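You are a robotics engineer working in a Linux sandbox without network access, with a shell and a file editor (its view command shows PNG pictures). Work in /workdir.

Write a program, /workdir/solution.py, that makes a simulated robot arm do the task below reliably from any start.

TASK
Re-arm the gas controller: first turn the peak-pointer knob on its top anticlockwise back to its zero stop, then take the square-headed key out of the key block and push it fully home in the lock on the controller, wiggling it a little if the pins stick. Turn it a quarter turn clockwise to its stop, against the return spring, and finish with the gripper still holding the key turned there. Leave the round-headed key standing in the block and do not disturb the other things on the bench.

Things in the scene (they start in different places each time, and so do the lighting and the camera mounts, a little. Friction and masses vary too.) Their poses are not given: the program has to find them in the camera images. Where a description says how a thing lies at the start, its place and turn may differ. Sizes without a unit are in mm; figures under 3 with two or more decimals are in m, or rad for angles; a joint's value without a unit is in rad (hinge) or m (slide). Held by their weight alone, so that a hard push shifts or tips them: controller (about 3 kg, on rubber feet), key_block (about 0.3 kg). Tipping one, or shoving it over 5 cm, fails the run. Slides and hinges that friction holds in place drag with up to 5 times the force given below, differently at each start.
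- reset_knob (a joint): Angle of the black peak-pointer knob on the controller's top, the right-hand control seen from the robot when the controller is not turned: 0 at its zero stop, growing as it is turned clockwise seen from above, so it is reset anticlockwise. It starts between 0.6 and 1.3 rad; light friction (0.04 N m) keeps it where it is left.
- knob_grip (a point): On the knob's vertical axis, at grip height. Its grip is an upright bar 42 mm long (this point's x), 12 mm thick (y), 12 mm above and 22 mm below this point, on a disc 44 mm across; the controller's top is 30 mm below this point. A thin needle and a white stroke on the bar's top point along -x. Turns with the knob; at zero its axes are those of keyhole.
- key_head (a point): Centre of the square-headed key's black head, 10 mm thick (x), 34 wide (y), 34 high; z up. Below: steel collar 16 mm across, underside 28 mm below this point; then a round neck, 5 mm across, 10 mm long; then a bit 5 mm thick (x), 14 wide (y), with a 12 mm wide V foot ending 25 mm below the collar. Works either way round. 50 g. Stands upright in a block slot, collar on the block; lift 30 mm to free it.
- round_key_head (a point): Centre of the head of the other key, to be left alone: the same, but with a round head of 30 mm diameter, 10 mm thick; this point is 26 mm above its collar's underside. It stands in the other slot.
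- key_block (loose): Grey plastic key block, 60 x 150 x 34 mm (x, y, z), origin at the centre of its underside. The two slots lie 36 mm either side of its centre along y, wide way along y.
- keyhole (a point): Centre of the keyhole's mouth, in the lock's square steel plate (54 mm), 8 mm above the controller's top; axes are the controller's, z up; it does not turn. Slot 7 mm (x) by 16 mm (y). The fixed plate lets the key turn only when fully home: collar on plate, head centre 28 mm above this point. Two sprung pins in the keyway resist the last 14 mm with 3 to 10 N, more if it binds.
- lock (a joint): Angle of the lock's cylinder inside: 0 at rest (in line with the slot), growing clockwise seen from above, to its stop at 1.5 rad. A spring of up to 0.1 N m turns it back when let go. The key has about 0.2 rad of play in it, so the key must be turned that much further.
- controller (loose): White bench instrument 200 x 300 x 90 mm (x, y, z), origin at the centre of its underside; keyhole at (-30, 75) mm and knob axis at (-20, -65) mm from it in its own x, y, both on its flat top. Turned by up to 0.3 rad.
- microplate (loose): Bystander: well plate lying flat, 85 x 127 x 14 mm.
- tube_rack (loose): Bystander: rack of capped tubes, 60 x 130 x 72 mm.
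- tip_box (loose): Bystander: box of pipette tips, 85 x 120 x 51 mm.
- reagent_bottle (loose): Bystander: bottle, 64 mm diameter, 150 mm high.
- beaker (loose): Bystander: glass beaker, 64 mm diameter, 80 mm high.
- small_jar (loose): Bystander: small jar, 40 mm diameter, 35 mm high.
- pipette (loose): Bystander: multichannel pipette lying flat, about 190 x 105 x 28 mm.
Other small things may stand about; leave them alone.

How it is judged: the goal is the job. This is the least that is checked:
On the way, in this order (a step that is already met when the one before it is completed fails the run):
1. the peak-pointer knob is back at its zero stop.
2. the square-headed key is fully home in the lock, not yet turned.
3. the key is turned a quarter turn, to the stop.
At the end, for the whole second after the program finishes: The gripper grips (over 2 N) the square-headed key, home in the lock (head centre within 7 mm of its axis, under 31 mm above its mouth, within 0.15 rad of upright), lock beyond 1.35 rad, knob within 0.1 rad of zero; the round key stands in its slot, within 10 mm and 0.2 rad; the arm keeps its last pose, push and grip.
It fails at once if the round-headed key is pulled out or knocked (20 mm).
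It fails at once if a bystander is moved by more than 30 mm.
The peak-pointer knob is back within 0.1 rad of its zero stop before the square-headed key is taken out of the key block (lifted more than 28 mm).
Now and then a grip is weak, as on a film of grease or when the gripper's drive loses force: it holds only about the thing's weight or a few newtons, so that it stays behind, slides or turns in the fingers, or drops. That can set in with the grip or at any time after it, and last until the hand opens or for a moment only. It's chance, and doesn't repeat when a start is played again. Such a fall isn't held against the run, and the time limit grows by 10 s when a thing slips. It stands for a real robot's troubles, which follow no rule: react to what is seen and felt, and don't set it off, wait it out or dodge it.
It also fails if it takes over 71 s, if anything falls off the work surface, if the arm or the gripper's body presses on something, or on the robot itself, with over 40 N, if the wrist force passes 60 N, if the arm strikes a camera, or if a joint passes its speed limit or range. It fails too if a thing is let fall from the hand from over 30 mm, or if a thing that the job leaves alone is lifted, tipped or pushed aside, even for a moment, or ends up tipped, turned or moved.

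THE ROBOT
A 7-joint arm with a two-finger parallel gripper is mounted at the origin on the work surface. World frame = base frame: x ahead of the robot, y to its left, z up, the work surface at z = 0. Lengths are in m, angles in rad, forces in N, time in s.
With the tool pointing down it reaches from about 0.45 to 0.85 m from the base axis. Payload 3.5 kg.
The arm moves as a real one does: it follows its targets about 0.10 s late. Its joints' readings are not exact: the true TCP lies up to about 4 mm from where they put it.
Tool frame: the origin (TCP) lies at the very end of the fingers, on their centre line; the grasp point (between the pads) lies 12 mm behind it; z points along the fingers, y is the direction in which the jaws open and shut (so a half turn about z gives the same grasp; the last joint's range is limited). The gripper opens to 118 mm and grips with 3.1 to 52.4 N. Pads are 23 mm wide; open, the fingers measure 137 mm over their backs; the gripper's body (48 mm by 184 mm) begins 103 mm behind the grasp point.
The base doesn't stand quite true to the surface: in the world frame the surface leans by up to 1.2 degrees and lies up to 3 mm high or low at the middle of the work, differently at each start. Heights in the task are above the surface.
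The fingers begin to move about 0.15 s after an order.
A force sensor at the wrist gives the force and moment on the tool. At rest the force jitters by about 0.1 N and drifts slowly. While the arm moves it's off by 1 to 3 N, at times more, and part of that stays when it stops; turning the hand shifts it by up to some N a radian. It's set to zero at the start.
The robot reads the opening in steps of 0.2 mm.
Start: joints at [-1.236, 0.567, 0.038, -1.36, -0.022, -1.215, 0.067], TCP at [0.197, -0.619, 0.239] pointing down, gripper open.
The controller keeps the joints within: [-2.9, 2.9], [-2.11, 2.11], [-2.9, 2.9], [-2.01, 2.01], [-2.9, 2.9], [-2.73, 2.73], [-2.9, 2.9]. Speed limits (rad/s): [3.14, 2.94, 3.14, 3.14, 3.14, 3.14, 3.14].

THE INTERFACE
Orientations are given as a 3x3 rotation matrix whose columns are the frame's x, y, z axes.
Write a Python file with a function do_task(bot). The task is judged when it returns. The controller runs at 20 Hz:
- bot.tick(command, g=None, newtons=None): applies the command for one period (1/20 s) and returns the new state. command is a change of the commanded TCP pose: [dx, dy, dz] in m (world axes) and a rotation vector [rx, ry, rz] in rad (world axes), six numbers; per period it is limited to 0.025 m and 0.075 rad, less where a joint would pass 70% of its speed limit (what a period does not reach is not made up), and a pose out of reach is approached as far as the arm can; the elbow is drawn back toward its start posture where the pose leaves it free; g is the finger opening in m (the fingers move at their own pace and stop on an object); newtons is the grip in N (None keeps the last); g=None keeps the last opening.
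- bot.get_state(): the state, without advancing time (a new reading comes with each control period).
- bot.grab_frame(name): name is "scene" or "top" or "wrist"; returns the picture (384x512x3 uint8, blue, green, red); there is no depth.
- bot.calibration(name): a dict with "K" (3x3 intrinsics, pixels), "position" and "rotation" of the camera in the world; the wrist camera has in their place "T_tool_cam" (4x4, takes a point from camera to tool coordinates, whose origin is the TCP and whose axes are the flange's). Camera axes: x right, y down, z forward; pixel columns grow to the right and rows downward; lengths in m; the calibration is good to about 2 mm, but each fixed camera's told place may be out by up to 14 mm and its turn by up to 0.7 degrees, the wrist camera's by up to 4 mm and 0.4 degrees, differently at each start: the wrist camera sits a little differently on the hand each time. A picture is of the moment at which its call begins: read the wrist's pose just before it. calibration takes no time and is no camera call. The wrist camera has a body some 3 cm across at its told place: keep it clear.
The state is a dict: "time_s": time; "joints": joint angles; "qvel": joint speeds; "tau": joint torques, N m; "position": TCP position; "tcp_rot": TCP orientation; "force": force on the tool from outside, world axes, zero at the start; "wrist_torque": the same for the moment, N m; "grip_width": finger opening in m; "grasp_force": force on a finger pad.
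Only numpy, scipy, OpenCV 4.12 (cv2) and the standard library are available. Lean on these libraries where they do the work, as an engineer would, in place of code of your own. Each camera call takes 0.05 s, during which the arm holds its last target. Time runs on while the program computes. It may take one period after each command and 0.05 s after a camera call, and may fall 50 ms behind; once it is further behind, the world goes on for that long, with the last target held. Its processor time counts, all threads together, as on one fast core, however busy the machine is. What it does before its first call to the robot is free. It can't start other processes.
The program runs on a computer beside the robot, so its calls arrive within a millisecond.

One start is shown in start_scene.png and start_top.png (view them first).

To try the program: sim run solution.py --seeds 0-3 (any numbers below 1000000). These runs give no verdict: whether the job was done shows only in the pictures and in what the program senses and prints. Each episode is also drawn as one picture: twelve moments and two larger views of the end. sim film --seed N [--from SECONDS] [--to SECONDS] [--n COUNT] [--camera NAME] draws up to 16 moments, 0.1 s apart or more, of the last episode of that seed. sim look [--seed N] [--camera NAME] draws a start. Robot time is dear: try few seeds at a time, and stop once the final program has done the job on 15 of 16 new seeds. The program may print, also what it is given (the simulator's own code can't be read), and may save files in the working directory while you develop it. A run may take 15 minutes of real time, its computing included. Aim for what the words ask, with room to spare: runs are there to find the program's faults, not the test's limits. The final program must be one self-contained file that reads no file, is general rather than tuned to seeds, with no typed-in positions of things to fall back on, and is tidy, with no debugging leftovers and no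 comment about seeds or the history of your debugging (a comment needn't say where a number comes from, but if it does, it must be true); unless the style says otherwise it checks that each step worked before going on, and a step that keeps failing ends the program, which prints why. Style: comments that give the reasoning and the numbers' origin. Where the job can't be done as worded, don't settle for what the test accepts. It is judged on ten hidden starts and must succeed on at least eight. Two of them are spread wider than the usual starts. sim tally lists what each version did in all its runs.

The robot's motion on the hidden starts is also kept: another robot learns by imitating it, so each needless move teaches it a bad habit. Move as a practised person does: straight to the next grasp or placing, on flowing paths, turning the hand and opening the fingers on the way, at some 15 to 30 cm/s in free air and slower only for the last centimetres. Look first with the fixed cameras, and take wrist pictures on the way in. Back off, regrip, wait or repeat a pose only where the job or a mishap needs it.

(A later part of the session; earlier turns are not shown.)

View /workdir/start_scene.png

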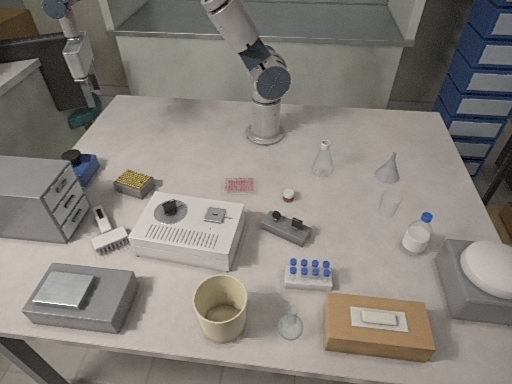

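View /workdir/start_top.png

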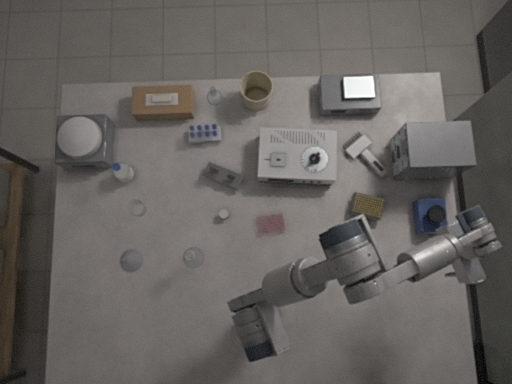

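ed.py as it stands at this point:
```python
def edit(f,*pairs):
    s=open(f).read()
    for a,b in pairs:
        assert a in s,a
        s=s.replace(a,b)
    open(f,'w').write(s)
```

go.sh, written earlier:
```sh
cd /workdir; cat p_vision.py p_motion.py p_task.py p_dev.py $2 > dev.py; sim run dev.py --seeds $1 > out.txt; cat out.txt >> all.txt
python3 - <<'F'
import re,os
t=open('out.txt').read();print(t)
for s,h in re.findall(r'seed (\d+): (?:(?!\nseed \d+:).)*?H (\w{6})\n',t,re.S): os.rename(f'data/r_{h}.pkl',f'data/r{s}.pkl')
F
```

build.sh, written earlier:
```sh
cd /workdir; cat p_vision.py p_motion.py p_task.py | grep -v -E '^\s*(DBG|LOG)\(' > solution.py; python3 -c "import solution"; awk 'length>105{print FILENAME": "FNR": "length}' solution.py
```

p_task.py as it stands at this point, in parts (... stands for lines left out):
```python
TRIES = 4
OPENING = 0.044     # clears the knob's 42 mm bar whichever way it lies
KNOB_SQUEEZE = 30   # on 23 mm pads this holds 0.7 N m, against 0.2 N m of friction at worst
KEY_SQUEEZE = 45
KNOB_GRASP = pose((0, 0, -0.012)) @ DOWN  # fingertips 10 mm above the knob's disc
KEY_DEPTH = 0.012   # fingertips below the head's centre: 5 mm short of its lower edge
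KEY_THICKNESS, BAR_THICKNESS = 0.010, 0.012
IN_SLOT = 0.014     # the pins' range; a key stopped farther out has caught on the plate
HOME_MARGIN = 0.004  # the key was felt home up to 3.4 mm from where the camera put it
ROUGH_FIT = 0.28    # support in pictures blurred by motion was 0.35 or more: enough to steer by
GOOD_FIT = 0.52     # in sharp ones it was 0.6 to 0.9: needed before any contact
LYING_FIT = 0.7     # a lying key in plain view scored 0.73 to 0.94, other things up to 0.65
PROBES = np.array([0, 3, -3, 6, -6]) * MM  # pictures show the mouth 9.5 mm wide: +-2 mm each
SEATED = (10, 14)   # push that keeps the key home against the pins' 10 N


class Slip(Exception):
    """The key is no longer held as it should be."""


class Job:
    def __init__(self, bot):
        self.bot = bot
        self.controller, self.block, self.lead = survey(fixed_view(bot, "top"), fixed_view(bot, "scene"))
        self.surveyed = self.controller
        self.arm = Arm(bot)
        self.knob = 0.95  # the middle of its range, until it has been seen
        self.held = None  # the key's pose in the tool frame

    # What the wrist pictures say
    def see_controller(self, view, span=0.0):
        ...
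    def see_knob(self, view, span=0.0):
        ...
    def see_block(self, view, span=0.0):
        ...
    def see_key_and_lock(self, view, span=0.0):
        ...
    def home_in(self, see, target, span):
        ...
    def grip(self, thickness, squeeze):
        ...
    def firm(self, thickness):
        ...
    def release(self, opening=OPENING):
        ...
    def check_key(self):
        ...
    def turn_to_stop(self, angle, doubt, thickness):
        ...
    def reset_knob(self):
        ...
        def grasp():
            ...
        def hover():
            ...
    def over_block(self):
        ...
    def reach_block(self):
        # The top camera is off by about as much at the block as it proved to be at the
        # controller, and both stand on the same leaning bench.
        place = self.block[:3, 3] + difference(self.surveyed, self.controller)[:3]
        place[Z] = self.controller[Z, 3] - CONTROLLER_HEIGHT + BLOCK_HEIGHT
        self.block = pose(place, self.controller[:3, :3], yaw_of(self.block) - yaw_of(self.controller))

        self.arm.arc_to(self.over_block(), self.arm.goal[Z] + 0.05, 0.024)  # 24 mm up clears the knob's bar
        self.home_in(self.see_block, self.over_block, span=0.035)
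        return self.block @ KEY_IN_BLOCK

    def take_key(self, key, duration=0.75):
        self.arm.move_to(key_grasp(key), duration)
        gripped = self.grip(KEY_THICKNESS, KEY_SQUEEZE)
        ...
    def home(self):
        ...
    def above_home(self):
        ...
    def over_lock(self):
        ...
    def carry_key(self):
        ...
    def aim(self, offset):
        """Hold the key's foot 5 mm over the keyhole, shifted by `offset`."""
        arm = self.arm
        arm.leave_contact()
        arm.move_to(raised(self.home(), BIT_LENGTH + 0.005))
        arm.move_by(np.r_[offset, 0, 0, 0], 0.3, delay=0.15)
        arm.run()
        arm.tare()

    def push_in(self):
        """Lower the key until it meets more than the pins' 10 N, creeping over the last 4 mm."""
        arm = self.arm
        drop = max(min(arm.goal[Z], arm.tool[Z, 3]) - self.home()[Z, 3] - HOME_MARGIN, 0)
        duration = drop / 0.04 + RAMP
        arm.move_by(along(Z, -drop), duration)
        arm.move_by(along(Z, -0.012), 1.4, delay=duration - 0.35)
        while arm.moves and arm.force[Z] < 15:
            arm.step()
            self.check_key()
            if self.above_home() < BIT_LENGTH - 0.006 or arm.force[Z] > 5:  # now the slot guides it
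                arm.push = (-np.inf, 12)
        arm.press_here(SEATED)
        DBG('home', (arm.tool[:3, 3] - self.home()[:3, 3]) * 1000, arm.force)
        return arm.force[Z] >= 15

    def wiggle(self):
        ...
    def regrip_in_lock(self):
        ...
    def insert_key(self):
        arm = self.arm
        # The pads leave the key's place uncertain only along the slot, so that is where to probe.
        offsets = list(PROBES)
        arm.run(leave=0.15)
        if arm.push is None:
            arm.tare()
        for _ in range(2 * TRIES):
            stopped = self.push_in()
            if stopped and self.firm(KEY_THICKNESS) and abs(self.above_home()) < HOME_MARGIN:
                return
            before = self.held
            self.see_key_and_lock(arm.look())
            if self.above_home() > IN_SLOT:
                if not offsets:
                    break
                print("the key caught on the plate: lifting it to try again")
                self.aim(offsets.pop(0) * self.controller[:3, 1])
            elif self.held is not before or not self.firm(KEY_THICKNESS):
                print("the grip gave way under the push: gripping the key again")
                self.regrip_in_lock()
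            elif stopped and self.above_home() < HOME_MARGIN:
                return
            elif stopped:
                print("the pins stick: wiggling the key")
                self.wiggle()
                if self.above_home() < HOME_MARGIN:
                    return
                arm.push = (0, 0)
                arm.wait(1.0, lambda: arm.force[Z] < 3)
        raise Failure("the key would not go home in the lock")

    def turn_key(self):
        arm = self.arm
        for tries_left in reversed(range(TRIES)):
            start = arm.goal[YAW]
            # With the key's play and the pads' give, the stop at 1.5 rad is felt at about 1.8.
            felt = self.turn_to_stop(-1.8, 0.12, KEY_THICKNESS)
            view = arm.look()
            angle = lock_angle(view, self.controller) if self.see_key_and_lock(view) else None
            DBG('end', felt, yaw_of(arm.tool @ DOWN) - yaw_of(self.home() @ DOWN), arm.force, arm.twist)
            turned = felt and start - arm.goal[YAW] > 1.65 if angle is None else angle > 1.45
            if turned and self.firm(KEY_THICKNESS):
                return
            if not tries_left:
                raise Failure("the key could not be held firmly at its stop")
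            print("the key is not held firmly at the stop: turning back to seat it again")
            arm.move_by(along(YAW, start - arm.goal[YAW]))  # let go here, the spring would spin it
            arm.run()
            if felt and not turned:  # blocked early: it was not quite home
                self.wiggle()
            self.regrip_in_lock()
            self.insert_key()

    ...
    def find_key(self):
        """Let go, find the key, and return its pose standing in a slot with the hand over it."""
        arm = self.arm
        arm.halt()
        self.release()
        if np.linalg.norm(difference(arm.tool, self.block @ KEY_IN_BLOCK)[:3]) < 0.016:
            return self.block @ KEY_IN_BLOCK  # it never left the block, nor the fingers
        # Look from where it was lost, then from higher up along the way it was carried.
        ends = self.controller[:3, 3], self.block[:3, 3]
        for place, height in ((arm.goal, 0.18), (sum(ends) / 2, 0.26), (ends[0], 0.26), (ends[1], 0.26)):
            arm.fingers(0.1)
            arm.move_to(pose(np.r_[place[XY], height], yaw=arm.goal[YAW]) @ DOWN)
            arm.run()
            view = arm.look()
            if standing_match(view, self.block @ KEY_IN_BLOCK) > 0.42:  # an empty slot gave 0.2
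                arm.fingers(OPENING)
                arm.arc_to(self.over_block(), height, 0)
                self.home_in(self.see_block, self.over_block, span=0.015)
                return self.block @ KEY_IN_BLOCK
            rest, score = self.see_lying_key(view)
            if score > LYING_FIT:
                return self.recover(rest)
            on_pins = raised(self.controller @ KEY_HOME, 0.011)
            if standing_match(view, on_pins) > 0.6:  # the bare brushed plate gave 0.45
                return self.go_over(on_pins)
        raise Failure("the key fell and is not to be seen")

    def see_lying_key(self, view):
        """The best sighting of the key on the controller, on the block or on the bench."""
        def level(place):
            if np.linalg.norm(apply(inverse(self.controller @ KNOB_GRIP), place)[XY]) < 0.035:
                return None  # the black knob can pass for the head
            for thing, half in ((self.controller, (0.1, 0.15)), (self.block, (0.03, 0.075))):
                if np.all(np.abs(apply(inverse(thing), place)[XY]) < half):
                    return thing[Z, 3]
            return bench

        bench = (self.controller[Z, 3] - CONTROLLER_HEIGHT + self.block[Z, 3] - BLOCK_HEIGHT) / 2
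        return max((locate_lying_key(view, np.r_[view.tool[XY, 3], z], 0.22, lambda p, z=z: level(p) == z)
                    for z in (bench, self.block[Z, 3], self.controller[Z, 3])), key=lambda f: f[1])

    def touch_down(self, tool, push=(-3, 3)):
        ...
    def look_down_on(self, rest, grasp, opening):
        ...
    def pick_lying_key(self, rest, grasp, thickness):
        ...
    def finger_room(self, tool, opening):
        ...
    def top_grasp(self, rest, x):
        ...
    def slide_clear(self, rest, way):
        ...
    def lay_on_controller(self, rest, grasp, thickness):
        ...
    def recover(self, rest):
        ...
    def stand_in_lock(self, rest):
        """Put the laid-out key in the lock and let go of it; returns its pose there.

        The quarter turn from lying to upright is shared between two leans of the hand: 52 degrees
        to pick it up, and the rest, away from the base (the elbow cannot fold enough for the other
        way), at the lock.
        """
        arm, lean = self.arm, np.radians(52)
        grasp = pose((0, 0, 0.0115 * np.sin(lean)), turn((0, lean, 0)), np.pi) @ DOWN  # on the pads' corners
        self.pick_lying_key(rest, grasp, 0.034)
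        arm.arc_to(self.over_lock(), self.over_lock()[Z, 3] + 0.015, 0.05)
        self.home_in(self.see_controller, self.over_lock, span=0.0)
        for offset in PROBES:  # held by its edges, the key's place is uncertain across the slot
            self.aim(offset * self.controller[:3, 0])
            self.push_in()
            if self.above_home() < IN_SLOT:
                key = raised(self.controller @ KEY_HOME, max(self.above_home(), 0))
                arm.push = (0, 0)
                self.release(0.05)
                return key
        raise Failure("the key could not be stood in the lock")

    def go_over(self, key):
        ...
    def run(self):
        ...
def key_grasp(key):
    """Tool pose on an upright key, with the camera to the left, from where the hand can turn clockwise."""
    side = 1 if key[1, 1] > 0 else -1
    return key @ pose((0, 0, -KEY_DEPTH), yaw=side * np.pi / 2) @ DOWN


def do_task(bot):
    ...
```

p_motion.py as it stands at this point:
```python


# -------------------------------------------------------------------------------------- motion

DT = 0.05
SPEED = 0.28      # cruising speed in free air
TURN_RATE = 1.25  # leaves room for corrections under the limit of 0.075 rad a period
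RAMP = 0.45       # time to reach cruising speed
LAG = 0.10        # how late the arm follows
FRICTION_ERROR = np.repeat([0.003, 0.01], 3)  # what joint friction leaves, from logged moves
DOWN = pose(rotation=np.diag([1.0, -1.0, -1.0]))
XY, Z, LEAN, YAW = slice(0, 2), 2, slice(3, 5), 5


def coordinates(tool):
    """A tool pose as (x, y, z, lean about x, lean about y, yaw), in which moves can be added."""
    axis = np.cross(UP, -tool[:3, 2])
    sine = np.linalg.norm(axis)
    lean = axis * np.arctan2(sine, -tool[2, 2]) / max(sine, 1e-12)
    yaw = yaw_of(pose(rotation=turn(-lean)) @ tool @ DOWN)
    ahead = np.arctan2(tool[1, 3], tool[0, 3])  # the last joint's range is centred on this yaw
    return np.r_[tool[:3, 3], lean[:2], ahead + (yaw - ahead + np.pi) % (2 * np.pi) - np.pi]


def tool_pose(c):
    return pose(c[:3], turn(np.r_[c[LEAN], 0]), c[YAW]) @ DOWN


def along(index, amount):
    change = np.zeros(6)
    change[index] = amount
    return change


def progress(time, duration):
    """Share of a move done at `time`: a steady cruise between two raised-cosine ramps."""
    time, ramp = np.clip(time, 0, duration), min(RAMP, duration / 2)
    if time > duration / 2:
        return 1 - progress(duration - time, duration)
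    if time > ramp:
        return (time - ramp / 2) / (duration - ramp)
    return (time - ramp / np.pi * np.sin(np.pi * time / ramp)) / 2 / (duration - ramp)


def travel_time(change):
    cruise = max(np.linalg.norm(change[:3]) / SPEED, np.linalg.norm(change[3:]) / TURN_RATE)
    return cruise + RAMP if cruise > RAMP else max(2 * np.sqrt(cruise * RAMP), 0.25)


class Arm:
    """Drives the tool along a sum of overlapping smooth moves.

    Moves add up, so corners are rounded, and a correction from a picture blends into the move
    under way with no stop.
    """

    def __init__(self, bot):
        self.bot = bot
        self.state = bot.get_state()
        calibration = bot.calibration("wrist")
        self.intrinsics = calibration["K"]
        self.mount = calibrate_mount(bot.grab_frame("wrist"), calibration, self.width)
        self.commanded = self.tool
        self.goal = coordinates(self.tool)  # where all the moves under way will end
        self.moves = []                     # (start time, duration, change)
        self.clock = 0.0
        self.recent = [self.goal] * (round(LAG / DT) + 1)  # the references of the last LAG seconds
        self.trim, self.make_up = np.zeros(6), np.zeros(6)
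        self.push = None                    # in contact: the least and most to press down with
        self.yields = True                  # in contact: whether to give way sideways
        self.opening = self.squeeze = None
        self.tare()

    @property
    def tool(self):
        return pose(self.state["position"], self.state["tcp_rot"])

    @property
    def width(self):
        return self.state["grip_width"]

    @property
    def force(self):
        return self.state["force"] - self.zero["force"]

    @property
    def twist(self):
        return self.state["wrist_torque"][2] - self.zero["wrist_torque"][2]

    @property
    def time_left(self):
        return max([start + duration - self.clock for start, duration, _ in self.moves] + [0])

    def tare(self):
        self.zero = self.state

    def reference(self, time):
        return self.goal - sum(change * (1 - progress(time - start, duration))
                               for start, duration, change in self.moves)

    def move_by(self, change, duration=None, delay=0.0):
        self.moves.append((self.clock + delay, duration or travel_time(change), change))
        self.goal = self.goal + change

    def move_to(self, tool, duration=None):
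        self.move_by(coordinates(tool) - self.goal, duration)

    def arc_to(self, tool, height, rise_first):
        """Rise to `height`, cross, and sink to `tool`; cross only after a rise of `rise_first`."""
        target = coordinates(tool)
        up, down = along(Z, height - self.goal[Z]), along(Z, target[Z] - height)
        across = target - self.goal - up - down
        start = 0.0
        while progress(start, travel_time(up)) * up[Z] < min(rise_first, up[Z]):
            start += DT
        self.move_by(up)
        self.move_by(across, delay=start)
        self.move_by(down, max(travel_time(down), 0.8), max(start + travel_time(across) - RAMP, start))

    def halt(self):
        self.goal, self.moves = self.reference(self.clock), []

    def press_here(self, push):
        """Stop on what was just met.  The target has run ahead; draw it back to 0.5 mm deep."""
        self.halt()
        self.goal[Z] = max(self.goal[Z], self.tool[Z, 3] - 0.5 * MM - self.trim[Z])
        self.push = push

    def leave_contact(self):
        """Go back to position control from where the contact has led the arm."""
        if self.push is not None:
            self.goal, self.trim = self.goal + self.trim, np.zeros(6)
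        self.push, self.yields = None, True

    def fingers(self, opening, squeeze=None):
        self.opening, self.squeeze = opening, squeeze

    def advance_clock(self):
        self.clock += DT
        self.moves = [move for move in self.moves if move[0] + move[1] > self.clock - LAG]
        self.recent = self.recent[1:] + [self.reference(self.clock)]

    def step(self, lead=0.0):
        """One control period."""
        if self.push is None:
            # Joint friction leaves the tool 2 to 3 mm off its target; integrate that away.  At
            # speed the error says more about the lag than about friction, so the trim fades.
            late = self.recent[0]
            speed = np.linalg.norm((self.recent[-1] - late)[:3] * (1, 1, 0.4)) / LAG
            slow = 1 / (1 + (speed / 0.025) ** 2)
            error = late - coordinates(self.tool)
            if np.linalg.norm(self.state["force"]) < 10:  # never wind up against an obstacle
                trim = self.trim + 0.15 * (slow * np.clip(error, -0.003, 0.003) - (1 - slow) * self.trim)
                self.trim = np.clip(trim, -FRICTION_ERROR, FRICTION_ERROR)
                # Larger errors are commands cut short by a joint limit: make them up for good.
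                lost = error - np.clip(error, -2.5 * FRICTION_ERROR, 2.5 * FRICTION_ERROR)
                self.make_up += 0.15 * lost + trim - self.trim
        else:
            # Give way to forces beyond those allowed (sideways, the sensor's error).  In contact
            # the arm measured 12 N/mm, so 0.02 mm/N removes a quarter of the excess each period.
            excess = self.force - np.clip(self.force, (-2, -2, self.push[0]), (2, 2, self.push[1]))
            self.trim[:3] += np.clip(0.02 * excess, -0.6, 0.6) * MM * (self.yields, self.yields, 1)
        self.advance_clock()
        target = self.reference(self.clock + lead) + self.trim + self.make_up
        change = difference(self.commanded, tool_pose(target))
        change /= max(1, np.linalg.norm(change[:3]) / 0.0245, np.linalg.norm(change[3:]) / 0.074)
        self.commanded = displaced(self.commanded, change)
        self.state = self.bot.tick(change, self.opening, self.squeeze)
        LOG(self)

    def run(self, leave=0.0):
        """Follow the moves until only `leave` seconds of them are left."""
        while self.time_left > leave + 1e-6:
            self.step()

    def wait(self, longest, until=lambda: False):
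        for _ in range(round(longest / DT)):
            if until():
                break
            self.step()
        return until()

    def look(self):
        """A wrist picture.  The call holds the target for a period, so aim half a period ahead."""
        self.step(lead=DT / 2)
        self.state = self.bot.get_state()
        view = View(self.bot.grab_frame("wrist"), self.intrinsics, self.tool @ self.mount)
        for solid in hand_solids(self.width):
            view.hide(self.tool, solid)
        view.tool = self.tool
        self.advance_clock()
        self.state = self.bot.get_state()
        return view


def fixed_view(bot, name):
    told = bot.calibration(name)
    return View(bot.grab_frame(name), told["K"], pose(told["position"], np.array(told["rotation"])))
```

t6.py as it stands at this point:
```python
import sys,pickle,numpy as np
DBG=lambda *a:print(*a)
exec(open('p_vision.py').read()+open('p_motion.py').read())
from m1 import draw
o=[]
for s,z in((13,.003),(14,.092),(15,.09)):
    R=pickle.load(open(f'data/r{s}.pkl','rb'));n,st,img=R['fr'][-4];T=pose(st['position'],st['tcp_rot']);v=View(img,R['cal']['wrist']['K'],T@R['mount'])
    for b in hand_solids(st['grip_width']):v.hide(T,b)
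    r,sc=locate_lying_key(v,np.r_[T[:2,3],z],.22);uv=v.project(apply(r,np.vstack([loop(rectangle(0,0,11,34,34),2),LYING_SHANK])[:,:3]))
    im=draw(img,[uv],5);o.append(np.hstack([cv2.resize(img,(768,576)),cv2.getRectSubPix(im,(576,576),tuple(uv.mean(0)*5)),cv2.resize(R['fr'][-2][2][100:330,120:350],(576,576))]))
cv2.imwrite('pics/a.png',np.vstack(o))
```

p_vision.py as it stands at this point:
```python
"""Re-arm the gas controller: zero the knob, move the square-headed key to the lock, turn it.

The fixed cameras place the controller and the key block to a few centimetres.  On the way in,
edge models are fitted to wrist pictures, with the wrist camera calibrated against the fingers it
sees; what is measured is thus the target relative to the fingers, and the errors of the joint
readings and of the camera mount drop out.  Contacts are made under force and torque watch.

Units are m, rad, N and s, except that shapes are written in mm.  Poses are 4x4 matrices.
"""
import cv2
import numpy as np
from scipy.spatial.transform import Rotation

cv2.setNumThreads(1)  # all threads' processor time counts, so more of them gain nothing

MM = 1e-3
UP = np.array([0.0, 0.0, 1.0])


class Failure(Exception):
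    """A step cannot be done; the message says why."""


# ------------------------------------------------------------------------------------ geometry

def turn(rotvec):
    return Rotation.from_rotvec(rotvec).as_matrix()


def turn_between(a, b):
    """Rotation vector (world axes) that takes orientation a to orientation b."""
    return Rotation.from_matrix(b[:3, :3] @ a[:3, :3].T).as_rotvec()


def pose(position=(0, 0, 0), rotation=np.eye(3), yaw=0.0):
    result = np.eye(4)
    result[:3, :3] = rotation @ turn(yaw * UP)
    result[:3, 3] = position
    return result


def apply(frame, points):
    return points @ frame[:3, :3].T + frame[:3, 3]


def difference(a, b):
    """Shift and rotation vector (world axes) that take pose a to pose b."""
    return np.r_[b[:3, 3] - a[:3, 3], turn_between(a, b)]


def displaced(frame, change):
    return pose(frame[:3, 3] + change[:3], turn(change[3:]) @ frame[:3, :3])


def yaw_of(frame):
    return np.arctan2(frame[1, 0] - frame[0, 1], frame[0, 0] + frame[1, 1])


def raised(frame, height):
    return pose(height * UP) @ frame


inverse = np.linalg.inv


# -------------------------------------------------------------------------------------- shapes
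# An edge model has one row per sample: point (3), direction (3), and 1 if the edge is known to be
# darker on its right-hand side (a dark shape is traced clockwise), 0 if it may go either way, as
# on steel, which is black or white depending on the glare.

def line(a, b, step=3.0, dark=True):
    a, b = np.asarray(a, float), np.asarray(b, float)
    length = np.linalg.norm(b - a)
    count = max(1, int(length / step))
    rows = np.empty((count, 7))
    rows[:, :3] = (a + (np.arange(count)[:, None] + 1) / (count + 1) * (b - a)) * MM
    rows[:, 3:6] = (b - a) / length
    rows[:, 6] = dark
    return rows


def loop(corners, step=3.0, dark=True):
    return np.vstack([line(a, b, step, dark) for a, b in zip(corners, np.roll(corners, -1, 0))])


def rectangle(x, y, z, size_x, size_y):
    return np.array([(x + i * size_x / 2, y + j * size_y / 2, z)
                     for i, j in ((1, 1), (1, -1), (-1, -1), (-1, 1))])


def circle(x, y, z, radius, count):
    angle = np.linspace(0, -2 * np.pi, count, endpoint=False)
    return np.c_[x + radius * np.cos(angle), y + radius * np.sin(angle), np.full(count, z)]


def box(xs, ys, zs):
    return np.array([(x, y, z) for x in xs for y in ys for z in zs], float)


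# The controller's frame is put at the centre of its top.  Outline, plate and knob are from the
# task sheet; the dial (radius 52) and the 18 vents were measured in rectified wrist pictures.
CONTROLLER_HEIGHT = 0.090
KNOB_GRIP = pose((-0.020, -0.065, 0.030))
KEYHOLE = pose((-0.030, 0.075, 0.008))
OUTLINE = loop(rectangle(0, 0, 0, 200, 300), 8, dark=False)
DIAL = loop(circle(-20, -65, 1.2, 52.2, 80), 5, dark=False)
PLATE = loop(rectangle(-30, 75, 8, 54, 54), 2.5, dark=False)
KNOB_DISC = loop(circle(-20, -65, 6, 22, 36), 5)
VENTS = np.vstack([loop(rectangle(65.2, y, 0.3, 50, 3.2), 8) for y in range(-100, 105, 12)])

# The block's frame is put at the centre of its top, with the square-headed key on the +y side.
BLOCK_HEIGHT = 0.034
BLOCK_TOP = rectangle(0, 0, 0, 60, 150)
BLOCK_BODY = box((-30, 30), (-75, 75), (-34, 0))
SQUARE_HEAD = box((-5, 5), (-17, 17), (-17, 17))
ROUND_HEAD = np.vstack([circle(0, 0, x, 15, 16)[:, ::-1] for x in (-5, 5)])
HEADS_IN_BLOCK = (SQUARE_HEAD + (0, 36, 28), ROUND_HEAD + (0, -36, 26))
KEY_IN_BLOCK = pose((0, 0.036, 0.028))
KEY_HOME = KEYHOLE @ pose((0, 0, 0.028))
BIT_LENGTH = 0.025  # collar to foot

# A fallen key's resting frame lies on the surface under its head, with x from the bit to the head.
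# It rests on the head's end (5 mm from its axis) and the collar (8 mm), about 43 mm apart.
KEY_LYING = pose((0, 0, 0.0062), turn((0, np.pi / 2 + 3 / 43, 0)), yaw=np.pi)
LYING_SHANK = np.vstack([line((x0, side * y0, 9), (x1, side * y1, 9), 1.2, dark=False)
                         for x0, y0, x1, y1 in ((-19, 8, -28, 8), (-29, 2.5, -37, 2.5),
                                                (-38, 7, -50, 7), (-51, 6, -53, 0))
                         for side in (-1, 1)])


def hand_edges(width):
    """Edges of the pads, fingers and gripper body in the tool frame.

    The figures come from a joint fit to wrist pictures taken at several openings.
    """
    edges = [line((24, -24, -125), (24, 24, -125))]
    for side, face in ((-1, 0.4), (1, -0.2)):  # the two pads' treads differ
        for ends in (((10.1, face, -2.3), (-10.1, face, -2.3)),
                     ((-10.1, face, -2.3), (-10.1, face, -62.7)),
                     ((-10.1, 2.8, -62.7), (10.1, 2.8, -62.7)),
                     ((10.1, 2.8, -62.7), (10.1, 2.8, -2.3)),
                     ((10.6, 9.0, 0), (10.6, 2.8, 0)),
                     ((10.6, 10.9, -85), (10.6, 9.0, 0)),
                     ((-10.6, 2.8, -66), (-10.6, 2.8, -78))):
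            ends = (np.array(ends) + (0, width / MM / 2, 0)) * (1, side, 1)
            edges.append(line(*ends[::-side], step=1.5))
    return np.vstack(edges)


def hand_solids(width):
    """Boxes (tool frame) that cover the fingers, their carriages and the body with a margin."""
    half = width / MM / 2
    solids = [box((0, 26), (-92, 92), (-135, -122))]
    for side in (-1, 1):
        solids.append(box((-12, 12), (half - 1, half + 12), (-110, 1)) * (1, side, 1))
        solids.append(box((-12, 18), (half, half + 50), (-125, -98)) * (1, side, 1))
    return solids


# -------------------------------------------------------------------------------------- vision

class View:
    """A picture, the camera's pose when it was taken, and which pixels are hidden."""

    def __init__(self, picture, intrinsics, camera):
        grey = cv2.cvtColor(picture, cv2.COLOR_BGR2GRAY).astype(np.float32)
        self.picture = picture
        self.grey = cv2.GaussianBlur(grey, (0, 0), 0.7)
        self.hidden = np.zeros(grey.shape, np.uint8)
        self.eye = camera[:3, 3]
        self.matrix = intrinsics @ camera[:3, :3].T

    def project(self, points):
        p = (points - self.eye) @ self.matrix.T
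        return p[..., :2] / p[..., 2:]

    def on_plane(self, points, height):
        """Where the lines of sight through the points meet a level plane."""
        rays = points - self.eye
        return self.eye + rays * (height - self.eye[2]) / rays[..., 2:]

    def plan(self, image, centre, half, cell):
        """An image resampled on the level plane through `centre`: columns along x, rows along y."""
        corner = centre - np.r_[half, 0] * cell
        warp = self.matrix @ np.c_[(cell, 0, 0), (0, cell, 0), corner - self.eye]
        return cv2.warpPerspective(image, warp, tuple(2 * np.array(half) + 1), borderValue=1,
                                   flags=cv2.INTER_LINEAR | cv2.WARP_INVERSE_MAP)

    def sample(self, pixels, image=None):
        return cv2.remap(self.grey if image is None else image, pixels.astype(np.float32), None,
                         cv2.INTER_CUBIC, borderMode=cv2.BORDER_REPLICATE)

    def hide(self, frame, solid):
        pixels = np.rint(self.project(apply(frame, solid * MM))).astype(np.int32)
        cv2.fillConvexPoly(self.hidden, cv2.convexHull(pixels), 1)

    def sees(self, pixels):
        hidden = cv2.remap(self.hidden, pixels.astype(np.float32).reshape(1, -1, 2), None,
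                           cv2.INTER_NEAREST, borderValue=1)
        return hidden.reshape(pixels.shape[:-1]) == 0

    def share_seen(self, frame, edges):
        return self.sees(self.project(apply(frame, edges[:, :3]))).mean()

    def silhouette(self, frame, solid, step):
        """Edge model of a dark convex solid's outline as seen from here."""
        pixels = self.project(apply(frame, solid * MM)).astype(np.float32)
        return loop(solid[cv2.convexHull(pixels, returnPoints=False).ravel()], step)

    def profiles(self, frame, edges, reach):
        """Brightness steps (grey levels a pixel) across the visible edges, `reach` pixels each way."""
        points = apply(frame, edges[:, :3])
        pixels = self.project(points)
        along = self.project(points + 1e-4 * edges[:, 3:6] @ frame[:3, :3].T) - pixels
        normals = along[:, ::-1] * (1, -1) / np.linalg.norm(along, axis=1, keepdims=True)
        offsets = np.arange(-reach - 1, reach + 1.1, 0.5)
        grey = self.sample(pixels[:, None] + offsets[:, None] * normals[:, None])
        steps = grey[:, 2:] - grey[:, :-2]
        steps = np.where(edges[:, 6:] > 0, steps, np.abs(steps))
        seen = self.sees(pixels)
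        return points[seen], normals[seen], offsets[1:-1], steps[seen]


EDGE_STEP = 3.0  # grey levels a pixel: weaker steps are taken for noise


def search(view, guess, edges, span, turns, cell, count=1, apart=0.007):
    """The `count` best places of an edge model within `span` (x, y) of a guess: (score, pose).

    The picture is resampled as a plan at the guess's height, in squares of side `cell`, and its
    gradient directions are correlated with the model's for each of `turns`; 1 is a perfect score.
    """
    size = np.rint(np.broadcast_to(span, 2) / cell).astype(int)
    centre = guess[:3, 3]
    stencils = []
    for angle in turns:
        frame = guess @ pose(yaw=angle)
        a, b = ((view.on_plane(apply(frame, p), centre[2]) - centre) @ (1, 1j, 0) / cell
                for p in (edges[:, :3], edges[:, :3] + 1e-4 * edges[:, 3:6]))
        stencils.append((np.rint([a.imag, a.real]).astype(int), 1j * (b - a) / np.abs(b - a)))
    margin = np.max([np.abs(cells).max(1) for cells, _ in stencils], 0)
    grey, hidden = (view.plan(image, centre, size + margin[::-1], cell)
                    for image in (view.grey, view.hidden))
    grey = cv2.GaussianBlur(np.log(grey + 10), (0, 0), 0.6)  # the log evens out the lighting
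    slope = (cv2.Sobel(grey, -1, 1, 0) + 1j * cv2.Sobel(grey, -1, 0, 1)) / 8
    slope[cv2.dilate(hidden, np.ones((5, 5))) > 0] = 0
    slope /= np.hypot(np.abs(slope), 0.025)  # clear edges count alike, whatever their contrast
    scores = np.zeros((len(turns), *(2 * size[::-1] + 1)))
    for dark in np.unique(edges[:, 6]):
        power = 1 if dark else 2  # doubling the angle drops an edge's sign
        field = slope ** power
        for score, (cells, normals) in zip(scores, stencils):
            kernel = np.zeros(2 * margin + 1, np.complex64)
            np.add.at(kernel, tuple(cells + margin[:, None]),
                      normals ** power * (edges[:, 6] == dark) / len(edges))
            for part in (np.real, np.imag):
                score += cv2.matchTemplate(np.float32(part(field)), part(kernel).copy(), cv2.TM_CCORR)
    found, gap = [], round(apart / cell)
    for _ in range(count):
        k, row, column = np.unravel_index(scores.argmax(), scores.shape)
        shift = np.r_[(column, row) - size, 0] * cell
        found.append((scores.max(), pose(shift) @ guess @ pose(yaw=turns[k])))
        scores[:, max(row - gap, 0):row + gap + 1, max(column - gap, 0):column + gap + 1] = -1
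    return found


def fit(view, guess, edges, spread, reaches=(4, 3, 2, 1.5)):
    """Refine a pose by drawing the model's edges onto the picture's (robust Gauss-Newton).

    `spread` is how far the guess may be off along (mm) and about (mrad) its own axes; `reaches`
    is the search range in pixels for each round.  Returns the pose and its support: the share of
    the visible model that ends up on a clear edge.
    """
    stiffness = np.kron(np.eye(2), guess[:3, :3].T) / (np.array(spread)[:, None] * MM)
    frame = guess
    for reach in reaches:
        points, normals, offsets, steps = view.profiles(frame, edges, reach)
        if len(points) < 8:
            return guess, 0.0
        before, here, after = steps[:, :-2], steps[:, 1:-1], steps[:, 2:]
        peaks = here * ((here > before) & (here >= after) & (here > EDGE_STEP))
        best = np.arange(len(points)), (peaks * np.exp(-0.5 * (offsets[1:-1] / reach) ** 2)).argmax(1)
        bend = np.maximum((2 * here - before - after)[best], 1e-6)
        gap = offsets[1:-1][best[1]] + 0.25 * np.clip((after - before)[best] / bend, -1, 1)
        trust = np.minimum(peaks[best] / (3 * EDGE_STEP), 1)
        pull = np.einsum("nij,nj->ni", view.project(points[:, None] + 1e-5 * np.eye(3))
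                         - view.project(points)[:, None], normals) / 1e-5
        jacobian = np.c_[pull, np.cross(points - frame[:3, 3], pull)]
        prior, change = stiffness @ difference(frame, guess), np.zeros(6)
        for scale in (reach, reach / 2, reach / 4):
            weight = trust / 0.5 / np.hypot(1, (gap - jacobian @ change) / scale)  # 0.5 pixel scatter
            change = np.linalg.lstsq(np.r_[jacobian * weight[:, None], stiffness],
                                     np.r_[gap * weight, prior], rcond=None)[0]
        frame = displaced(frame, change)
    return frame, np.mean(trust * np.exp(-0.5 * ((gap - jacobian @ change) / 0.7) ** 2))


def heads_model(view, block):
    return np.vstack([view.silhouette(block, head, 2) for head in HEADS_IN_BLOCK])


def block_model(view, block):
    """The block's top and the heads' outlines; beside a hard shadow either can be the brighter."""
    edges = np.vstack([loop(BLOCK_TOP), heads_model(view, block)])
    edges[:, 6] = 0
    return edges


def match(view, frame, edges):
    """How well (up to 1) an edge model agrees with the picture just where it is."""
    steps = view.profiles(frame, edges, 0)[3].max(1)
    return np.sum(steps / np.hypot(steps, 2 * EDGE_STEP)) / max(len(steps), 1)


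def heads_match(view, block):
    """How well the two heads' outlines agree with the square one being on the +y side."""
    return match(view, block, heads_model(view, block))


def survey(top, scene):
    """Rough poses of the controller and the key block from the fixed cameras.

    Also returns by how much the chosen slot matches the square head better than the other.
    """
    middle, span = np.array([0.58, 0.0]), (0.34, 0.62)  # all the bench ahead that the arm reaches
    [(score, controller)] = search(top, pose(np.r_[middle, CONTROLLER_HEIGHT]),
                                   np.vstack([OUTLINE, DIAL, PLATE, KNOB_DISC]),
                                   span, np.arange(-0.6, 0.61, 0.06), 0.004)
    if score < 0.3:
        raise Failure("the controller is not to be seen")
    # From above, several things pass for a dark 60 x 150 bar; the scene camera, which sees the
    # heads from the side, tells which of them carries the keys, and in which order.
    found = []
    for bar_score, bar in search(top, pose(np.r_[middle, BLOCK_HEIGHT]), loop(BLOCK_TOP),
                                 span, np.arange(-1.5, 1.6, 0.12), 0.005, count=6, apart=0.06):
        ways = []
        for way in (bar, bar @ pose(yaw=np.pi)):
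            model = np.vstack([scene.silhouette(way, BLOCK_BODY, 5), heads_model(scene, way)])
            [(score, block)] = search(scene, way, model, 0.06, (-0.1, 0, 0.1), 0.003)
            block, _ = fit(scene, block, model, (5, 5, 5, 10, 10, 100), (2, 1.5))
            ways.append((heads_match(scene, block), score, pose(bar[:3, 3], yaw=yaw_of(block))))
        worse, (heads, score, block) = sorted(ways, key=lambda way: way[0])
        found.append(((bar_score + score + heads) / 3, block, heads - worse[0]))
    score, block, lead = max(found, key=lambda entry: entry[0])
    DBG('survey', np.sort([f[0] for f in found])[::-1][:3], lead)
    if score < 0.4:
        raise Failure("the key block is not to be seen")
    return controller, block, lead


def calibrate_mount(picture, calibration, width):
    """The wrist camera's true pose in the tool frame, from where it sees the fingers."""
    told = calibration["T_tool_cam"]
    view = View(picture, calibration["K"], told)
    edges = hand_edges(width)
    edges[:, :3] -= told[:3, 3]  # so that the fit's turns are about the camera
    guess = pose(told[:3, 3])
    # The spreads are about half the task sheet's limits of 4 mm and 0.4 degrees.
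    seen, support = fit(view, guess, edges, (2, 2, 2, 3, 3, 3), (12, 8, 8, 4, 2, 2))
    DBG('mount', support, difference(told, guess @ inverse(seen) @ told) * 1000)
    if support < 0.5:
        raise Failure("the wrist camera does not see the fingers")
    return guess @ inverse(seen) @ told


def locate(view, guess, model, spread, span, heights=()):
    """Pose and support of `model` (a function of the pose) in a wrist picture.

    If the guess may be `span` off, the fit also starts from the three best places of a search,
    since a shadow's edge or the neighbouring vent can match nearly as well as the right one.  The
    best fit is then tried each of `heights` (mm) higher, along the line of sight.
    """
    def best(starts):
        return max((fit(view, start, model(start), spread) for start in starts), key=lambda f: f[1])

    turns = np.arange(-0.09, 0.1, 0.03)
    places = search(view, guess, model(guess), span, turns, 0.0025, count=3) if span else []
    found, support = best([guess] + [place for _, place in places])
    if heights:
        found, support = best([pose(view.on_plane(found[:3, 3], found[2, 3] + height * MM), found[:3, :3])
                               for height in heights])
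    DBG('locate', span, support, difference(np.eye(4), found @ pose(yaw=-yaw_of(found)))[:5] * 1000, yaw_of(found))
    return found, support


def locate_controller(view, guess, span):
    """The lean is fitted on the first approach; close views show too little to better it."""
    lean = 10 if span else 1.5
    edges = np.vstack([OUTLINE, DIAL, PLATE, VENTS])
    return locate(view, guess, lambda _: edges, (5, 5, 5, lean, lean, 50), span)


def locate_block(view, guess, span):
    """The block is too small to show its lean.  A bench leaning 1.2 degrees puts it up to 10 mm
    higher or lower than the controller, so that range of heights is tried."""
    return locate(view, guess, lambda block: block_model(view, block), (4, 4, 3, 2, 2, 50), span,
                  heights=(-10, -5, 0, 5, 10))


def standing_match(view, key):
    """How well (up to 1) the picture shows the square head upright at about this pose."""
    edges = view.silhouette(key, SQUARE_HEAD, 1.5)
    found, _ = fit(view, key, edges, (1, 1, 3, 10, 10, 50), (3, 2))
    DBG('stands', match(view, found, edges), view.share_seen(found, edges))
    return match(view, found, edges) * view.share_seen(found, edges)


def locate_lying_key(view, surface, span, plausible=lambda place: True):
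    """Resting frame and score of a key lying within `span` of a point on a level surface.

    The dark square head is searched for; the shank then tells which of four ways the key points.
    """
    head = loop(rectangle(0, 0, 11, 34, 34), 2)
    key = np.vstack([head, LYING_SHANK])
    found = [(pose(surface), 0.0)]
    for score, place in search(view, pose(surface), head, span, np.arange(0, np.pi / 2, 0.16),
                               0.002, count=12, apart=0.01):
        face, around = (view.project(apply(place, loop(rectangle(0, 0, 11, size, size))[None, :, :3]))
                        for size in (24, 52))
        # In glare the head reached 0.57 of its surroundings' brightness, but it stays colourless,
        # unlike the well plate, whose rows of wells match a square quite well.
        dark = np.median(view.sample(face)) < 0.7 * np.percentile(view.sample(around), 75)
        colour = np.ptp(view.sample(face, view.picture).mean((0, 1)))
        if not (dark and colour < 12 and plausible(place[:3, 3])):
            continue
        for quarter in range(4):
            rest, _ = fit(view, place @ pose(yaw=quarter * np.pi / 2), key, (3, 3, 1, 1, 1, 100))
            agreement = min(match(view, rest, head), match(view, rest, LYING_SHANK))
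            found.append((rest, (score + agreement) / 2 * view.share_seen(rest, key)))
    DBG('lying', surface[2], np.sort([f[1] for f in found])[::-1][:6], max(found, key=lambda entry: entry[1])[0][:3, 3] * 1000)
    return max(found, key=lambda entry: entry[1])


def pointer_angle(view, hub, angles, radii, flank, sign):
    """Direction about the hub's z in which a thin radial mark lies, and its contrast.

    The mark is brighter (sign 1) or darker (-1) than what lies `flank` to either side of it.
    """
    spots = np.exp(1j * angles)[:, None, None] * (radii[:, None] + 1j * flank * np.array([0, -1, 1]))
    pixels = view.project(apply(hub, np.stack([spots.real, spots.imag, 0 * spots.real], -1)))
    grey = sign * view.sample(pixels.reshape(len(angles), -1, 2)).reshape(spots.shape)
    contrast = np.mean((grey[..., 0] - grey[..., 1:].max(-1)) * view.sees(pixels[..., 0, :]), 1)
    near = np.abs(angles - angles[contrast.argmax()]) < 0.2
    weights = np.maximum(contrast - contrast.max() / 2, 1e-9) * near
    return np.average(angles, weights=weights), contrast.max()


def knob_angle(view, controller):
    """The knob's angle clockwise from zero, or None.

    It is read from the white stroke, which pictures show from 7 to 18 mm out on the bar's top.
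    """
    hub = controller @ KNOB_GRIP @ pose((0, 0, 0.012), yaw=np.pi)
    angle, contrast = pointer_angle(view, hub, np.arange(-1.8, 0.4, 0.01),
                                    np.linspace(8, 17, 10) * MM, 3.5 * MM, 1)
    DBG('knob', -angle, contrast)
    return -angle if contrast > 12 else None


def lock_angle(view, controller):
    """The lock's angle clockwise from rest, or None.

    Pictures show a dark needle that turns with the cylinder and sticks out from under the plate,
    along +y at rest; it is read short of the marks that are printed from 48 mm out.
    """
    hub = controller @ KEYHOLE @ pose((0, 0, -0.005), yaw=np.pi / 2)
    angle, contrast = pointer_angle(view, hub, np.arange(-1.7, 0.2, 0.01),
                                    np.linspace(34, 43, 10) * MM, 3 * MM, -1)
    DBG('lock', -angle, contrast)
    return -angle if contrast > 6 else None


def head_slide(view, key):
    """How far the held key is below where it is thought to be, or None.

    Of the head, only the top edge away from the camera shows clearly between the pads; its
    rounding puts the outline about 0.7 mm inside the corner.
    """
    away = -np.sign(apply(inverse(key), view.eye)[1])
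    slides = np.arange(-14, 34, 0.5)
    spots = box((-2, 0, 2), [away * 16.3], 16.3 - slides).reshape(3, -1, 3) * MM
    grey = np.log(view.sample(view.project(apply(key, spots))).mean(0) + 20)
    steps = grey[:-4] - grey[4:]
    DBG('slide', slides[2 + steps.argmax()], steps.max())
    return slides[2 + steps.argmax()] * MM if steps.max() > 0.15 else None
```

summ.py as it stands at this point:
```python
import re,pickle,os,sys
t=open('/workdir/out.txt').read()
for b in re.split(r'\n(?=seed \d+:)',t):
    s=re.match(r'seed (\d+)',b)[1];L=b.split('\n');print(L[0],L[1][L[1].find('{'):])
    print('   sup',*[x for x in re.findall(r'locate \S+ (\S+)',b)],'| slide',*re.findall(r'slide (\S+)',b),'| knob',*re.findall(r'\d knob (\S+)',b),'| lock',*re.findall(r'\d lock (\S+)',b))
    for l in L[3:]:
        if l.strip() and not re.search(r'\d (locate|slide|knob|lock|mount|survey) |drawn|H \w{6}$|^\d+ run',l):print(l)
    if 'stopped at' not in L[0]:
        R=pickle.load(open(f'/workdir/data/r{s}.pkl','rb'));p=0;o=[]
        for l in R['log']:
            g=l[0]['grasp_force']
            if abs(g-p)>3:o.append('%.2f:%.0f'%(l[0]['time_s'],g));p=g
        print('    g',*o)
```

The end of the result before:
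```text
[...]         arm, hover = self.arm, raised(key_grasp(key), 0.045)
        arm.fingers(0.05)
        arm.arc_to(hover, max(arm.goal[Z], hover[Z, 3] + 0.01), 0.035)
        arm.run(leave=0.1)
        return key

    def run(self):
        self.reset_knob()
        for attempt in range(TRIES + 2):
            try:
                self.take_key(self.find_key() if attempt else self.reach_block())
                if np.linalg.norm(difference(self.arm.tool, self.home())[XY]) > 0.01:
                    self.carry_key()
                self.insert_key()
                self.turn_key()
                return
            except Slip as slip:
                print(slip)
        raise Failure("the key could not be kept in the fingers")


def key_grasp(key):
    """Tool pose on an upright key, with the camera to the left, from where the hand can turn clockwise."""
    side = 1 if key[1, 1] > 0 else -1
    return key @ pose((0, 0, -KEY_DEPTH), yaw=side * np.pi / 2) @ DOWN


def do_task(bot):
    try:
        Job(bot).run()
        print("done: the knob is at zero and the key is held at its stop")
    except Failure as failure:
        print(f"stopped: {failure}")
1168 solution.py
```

```bash
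cd /workdir; python3 - <<'E'
from ed import edit
edit('p_task.py',('''    def push_in(self):
        """Lower the key until it meets more than the pins' 10 N, creeping over the last 4 mm."""''','''    def push_in(self, speed=0.015):
        """Lower the key until it meets more than the pins' 10 N; True if it did.

        Meeting the plate gave a force peak of up to 1.3 N for each mm/s, hence the low speed and
        the creep over the last 4 mm.
        """'''),("drop / 0.04","drop / speed"),
('''        for _ in range(2 * TRIES):
            stopped = self.push_in()''','''        for attempt in range(2 * TRIES):
            stopped = self.push_in() if attempt else self.push_in(speed=0.03)'''),
('''delay=0.15)
        arm.run()
''','''delay=0.25)
        arm.run()
'''),("was 0.35 or more","was 0.3 or more"),("it was 0.6 to 0.9","it was about 0.6 to 0.9"),("# an empty slot gave 0.2","# empty, it gave under 0.3"),("# the bare brushed plate gave 0.45","# empty, the brushed plate gave 0.46"),
('''        self.bot = bot
        self.controller, self.block, self.lead = survey(fixed_view(bot, "top"), fixed_view(bot, "scene"))
''','''        top, scene = fixed_view(bot, "top"), fixed_view(bot, "scene")
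        self.controller, self.block, self.lead = survey(top, scene)
'''),("class Job:\n",'class Job:\n    """The steps of the task, and what is known so far of where things are."""\n\n'),
('''
        self.arm.arc_to(self.over_block(), self.arm.goal[Z] + 0.05, 0.024)  # 24 mm up clears the knob's bar''','''        # The fingertips clear the knob's bar after rising 24 mm.
        self.arm.arc_to(self.over_block(), self.arm.goal[Z] + 0.05, 0.024)'''),
("        grasp = pose((0, 0, 0.0115 * np.sin(lean)), turn((0, lean, 0)), np.pi) @ DOWN  # on the pads' corners","        # Leaning, the 23 mm wide pads touch the surface with their corners.\n        grasp = pose((0, 0, 0.0115 * np.sin(lean)), turn((0, lean, 0)), np.pi) @ DOWN"),
("Tool pose on an upright key, with the camera to the left, from where the hand can turn clockwise.","Tool pose on an upright key; the camera is to the left, so the hand can turn clockwise."),
('''        ends = self.controller[:3, 3], self.block[:3, 3]
        for place, height in ((arm.goal, 0.18), (sum(ends) / 2, 0.26), (ends[0], 0.26), (ends[1], 0.26)):''','''        a, b = self.controller[:3, 3], self.block[:3, 3]
        for place, height in ((arm.goal, 0.18), ((a + b) / 2, 0.26), (a, 0.26), (b, 0.26)):'''),
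('''        return max((locate_lying_key(view, np.r_[view.tool[XY, 3], z], 0.22, lambda p, z=z: level(p) == z)''','''        below = view.tool[XY, 3]
        return max((locate_lying_key(view, np.r_[below, z], 0.22, lambda p, z=z: level(p) == z)'''),
('''            turned = felt and start - arm.goal[YAW] > 1.65 if angle is None else angle > 1.45
''','''            # The lock's needle decides; if it cannot be read, the stop must be felt far enough round.
            turned = (felt and start - arm.goal[YAW] > 1.65) if angle is None else angle > 1.45
'''))
edit('p_vision.py',("def __init__(self, picture, intrinsics, camera):","def __init__(self, picture, intrinsics, camera, tool=None):"),("        self.picture = picture\n","        self.picture, self.tool = picture, tool\n"),("the camera's pose when it was taken, and which pixels are hidden","the camera's (and tool's) pose when it was taken, and which pixels are hidden"),
("from 7 to 18 mm","about 7 to 18 mm"),
('''        found, support = best([pose(view.on_plane(found[:3, 3], found[2, 3] + height * MM), found[:3, :3])
                               for height in heights])''','''        moved = [view.on_plane(found[:3, 3], found[2, 3] + height * MM) for height in heights]
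        found, support = best([pose(place, found[:3, :3]) for place in moved])'''))
edit('p_motion.py',("self.tool @ self.mount)","self.tool @ self.mount, self.tool)"),("        view.tool = self.tool\n",""))
E
bash build.sh; bash go.sh 21-24 >/dev/null; python3 summ.py; python3 - <<'E'
import pickle,numpy as np,cv2
exec(open('p_vision.py').read()+open('p_motion.py').read())
im=np.full((1000,1800,3),255,'u1')
for k,s in enumerate(range(21,25)):
    L=[l[0] for l in pickle.load(open(f'data/r{s}.pkl','rb'))['log']];t=np.array([x['time_s'] for x in L]);c=np.array([coordinates(pose(x['position'],x['tcp_rot'])) for x in L]);v=np.diff(c,axis=0)/np.diff(t)[:,None]
    for y,col in((np.linalg.norm(v[:,:3],axis=1)*600,(0,0,255)),(abs(v[:,5])*100,(255,0,0)),(c[1:,2]*800,(0,150,0)),(0*t[1:],(0,0,0))):
        cv2.polylines(im,[np.c_[t[1:]*90,240+250*k-y].astype('i4')],False,col,2)
cv2.imwrite('pics/a.png',im)
E
```

View /workdir/pics/a.png

```text
seed 21: ran (16.2 s, 0.2 s of it while the program computed) {'wrist_N': 27.29, 'joint_speed': 0.35}
   sup 0.863 0.816 0.797 0.71 0.695 0.715 0.747 0.787 | slide 0.5 0.5 0.0 | knob 0.691 0.68 0.0 | lock 1.51
    8.65 held 0.327 0.622 -11.478
    12.55 home [0.21 0.09 0.51] [-1.24  2.61 26.9 ]
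    14.75 end True -1.807 [ 1.77  3.54 10.9 ] 0.358
    done: the knob is at zero and the key is held at its stop
    g 3.95:30 5.30:0 8.65:45
seed 22: ran (16.85 s, 0.15 s of it while the program computed) {'wrist_N': 36.27, 'joint_speed': 0.4}
   sup 0.881 0.859 0.883 0.639 0.709 0.813 0.842 0.807 | slide 1.5 1.5 1.5 | knob 1.16 1.111 0.003 | lock 1.514
    9.15 held 1.259 0.358 -12.817
    13.20 home [ 0.5  -0.2   1.02] [-4.14  2.54 21.14]
    15.40 end True -1.812 [-4.69  0.94 11.17] 0.335
    done: the knob is at zero and the key is held at its stop
    g 3.90:30 5.60:0 9.15:45
seed 23: ran (19.9 s, 0.15 s of it while the program computed) {'wrist_N': 29.25, 'joint_speed': 0.35}
   sup 0.917 0.899 0.874 0.894 0.773 0.717 0.845 0.818 0.884 | slide -1.5 -1.5 -1.5 | knob 1.789 0.763 0.725 0.001 | lock 1.512
    the knob is not at zero: gripping it again
    11.20 held 0.798 1.184 -11.627
    16.25 home [ 0.22 -0.05 -2.33] [-2.19 -3.82 17.12]
    18.45 end True -1.795 [-3.11  2.69 23.34] 0.335
    done: the knob is at zero and the key is held at its stop
    g 3.75:6 3.80:30 4.25:0 5.40:30 6.80:0 11.20:45
seed 24: ran (17.15 s, 0.15 s of it while the program computed) {'wrist_N': 28.27, 'joint_speed': 0.35}
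   sup 0.84 0.839 0.808 0.805 0.786 0.746 0.776 0.767 | slide 0.5 0.5 0.5 | knob 0.87 0.891 0.042 | lock 1.516
    9.35 held 1.964 2.097 -12.544
    13.50 home [0.52 0.09 1.64] [-1.23  2.29 19.63]
    15.70 end True -1.803 [-1.67  6.12 11.63] 0.371
    done: the knob is at zero and the key is held at its stop
    g 4.05:29 5.55:0 9.35:45
```

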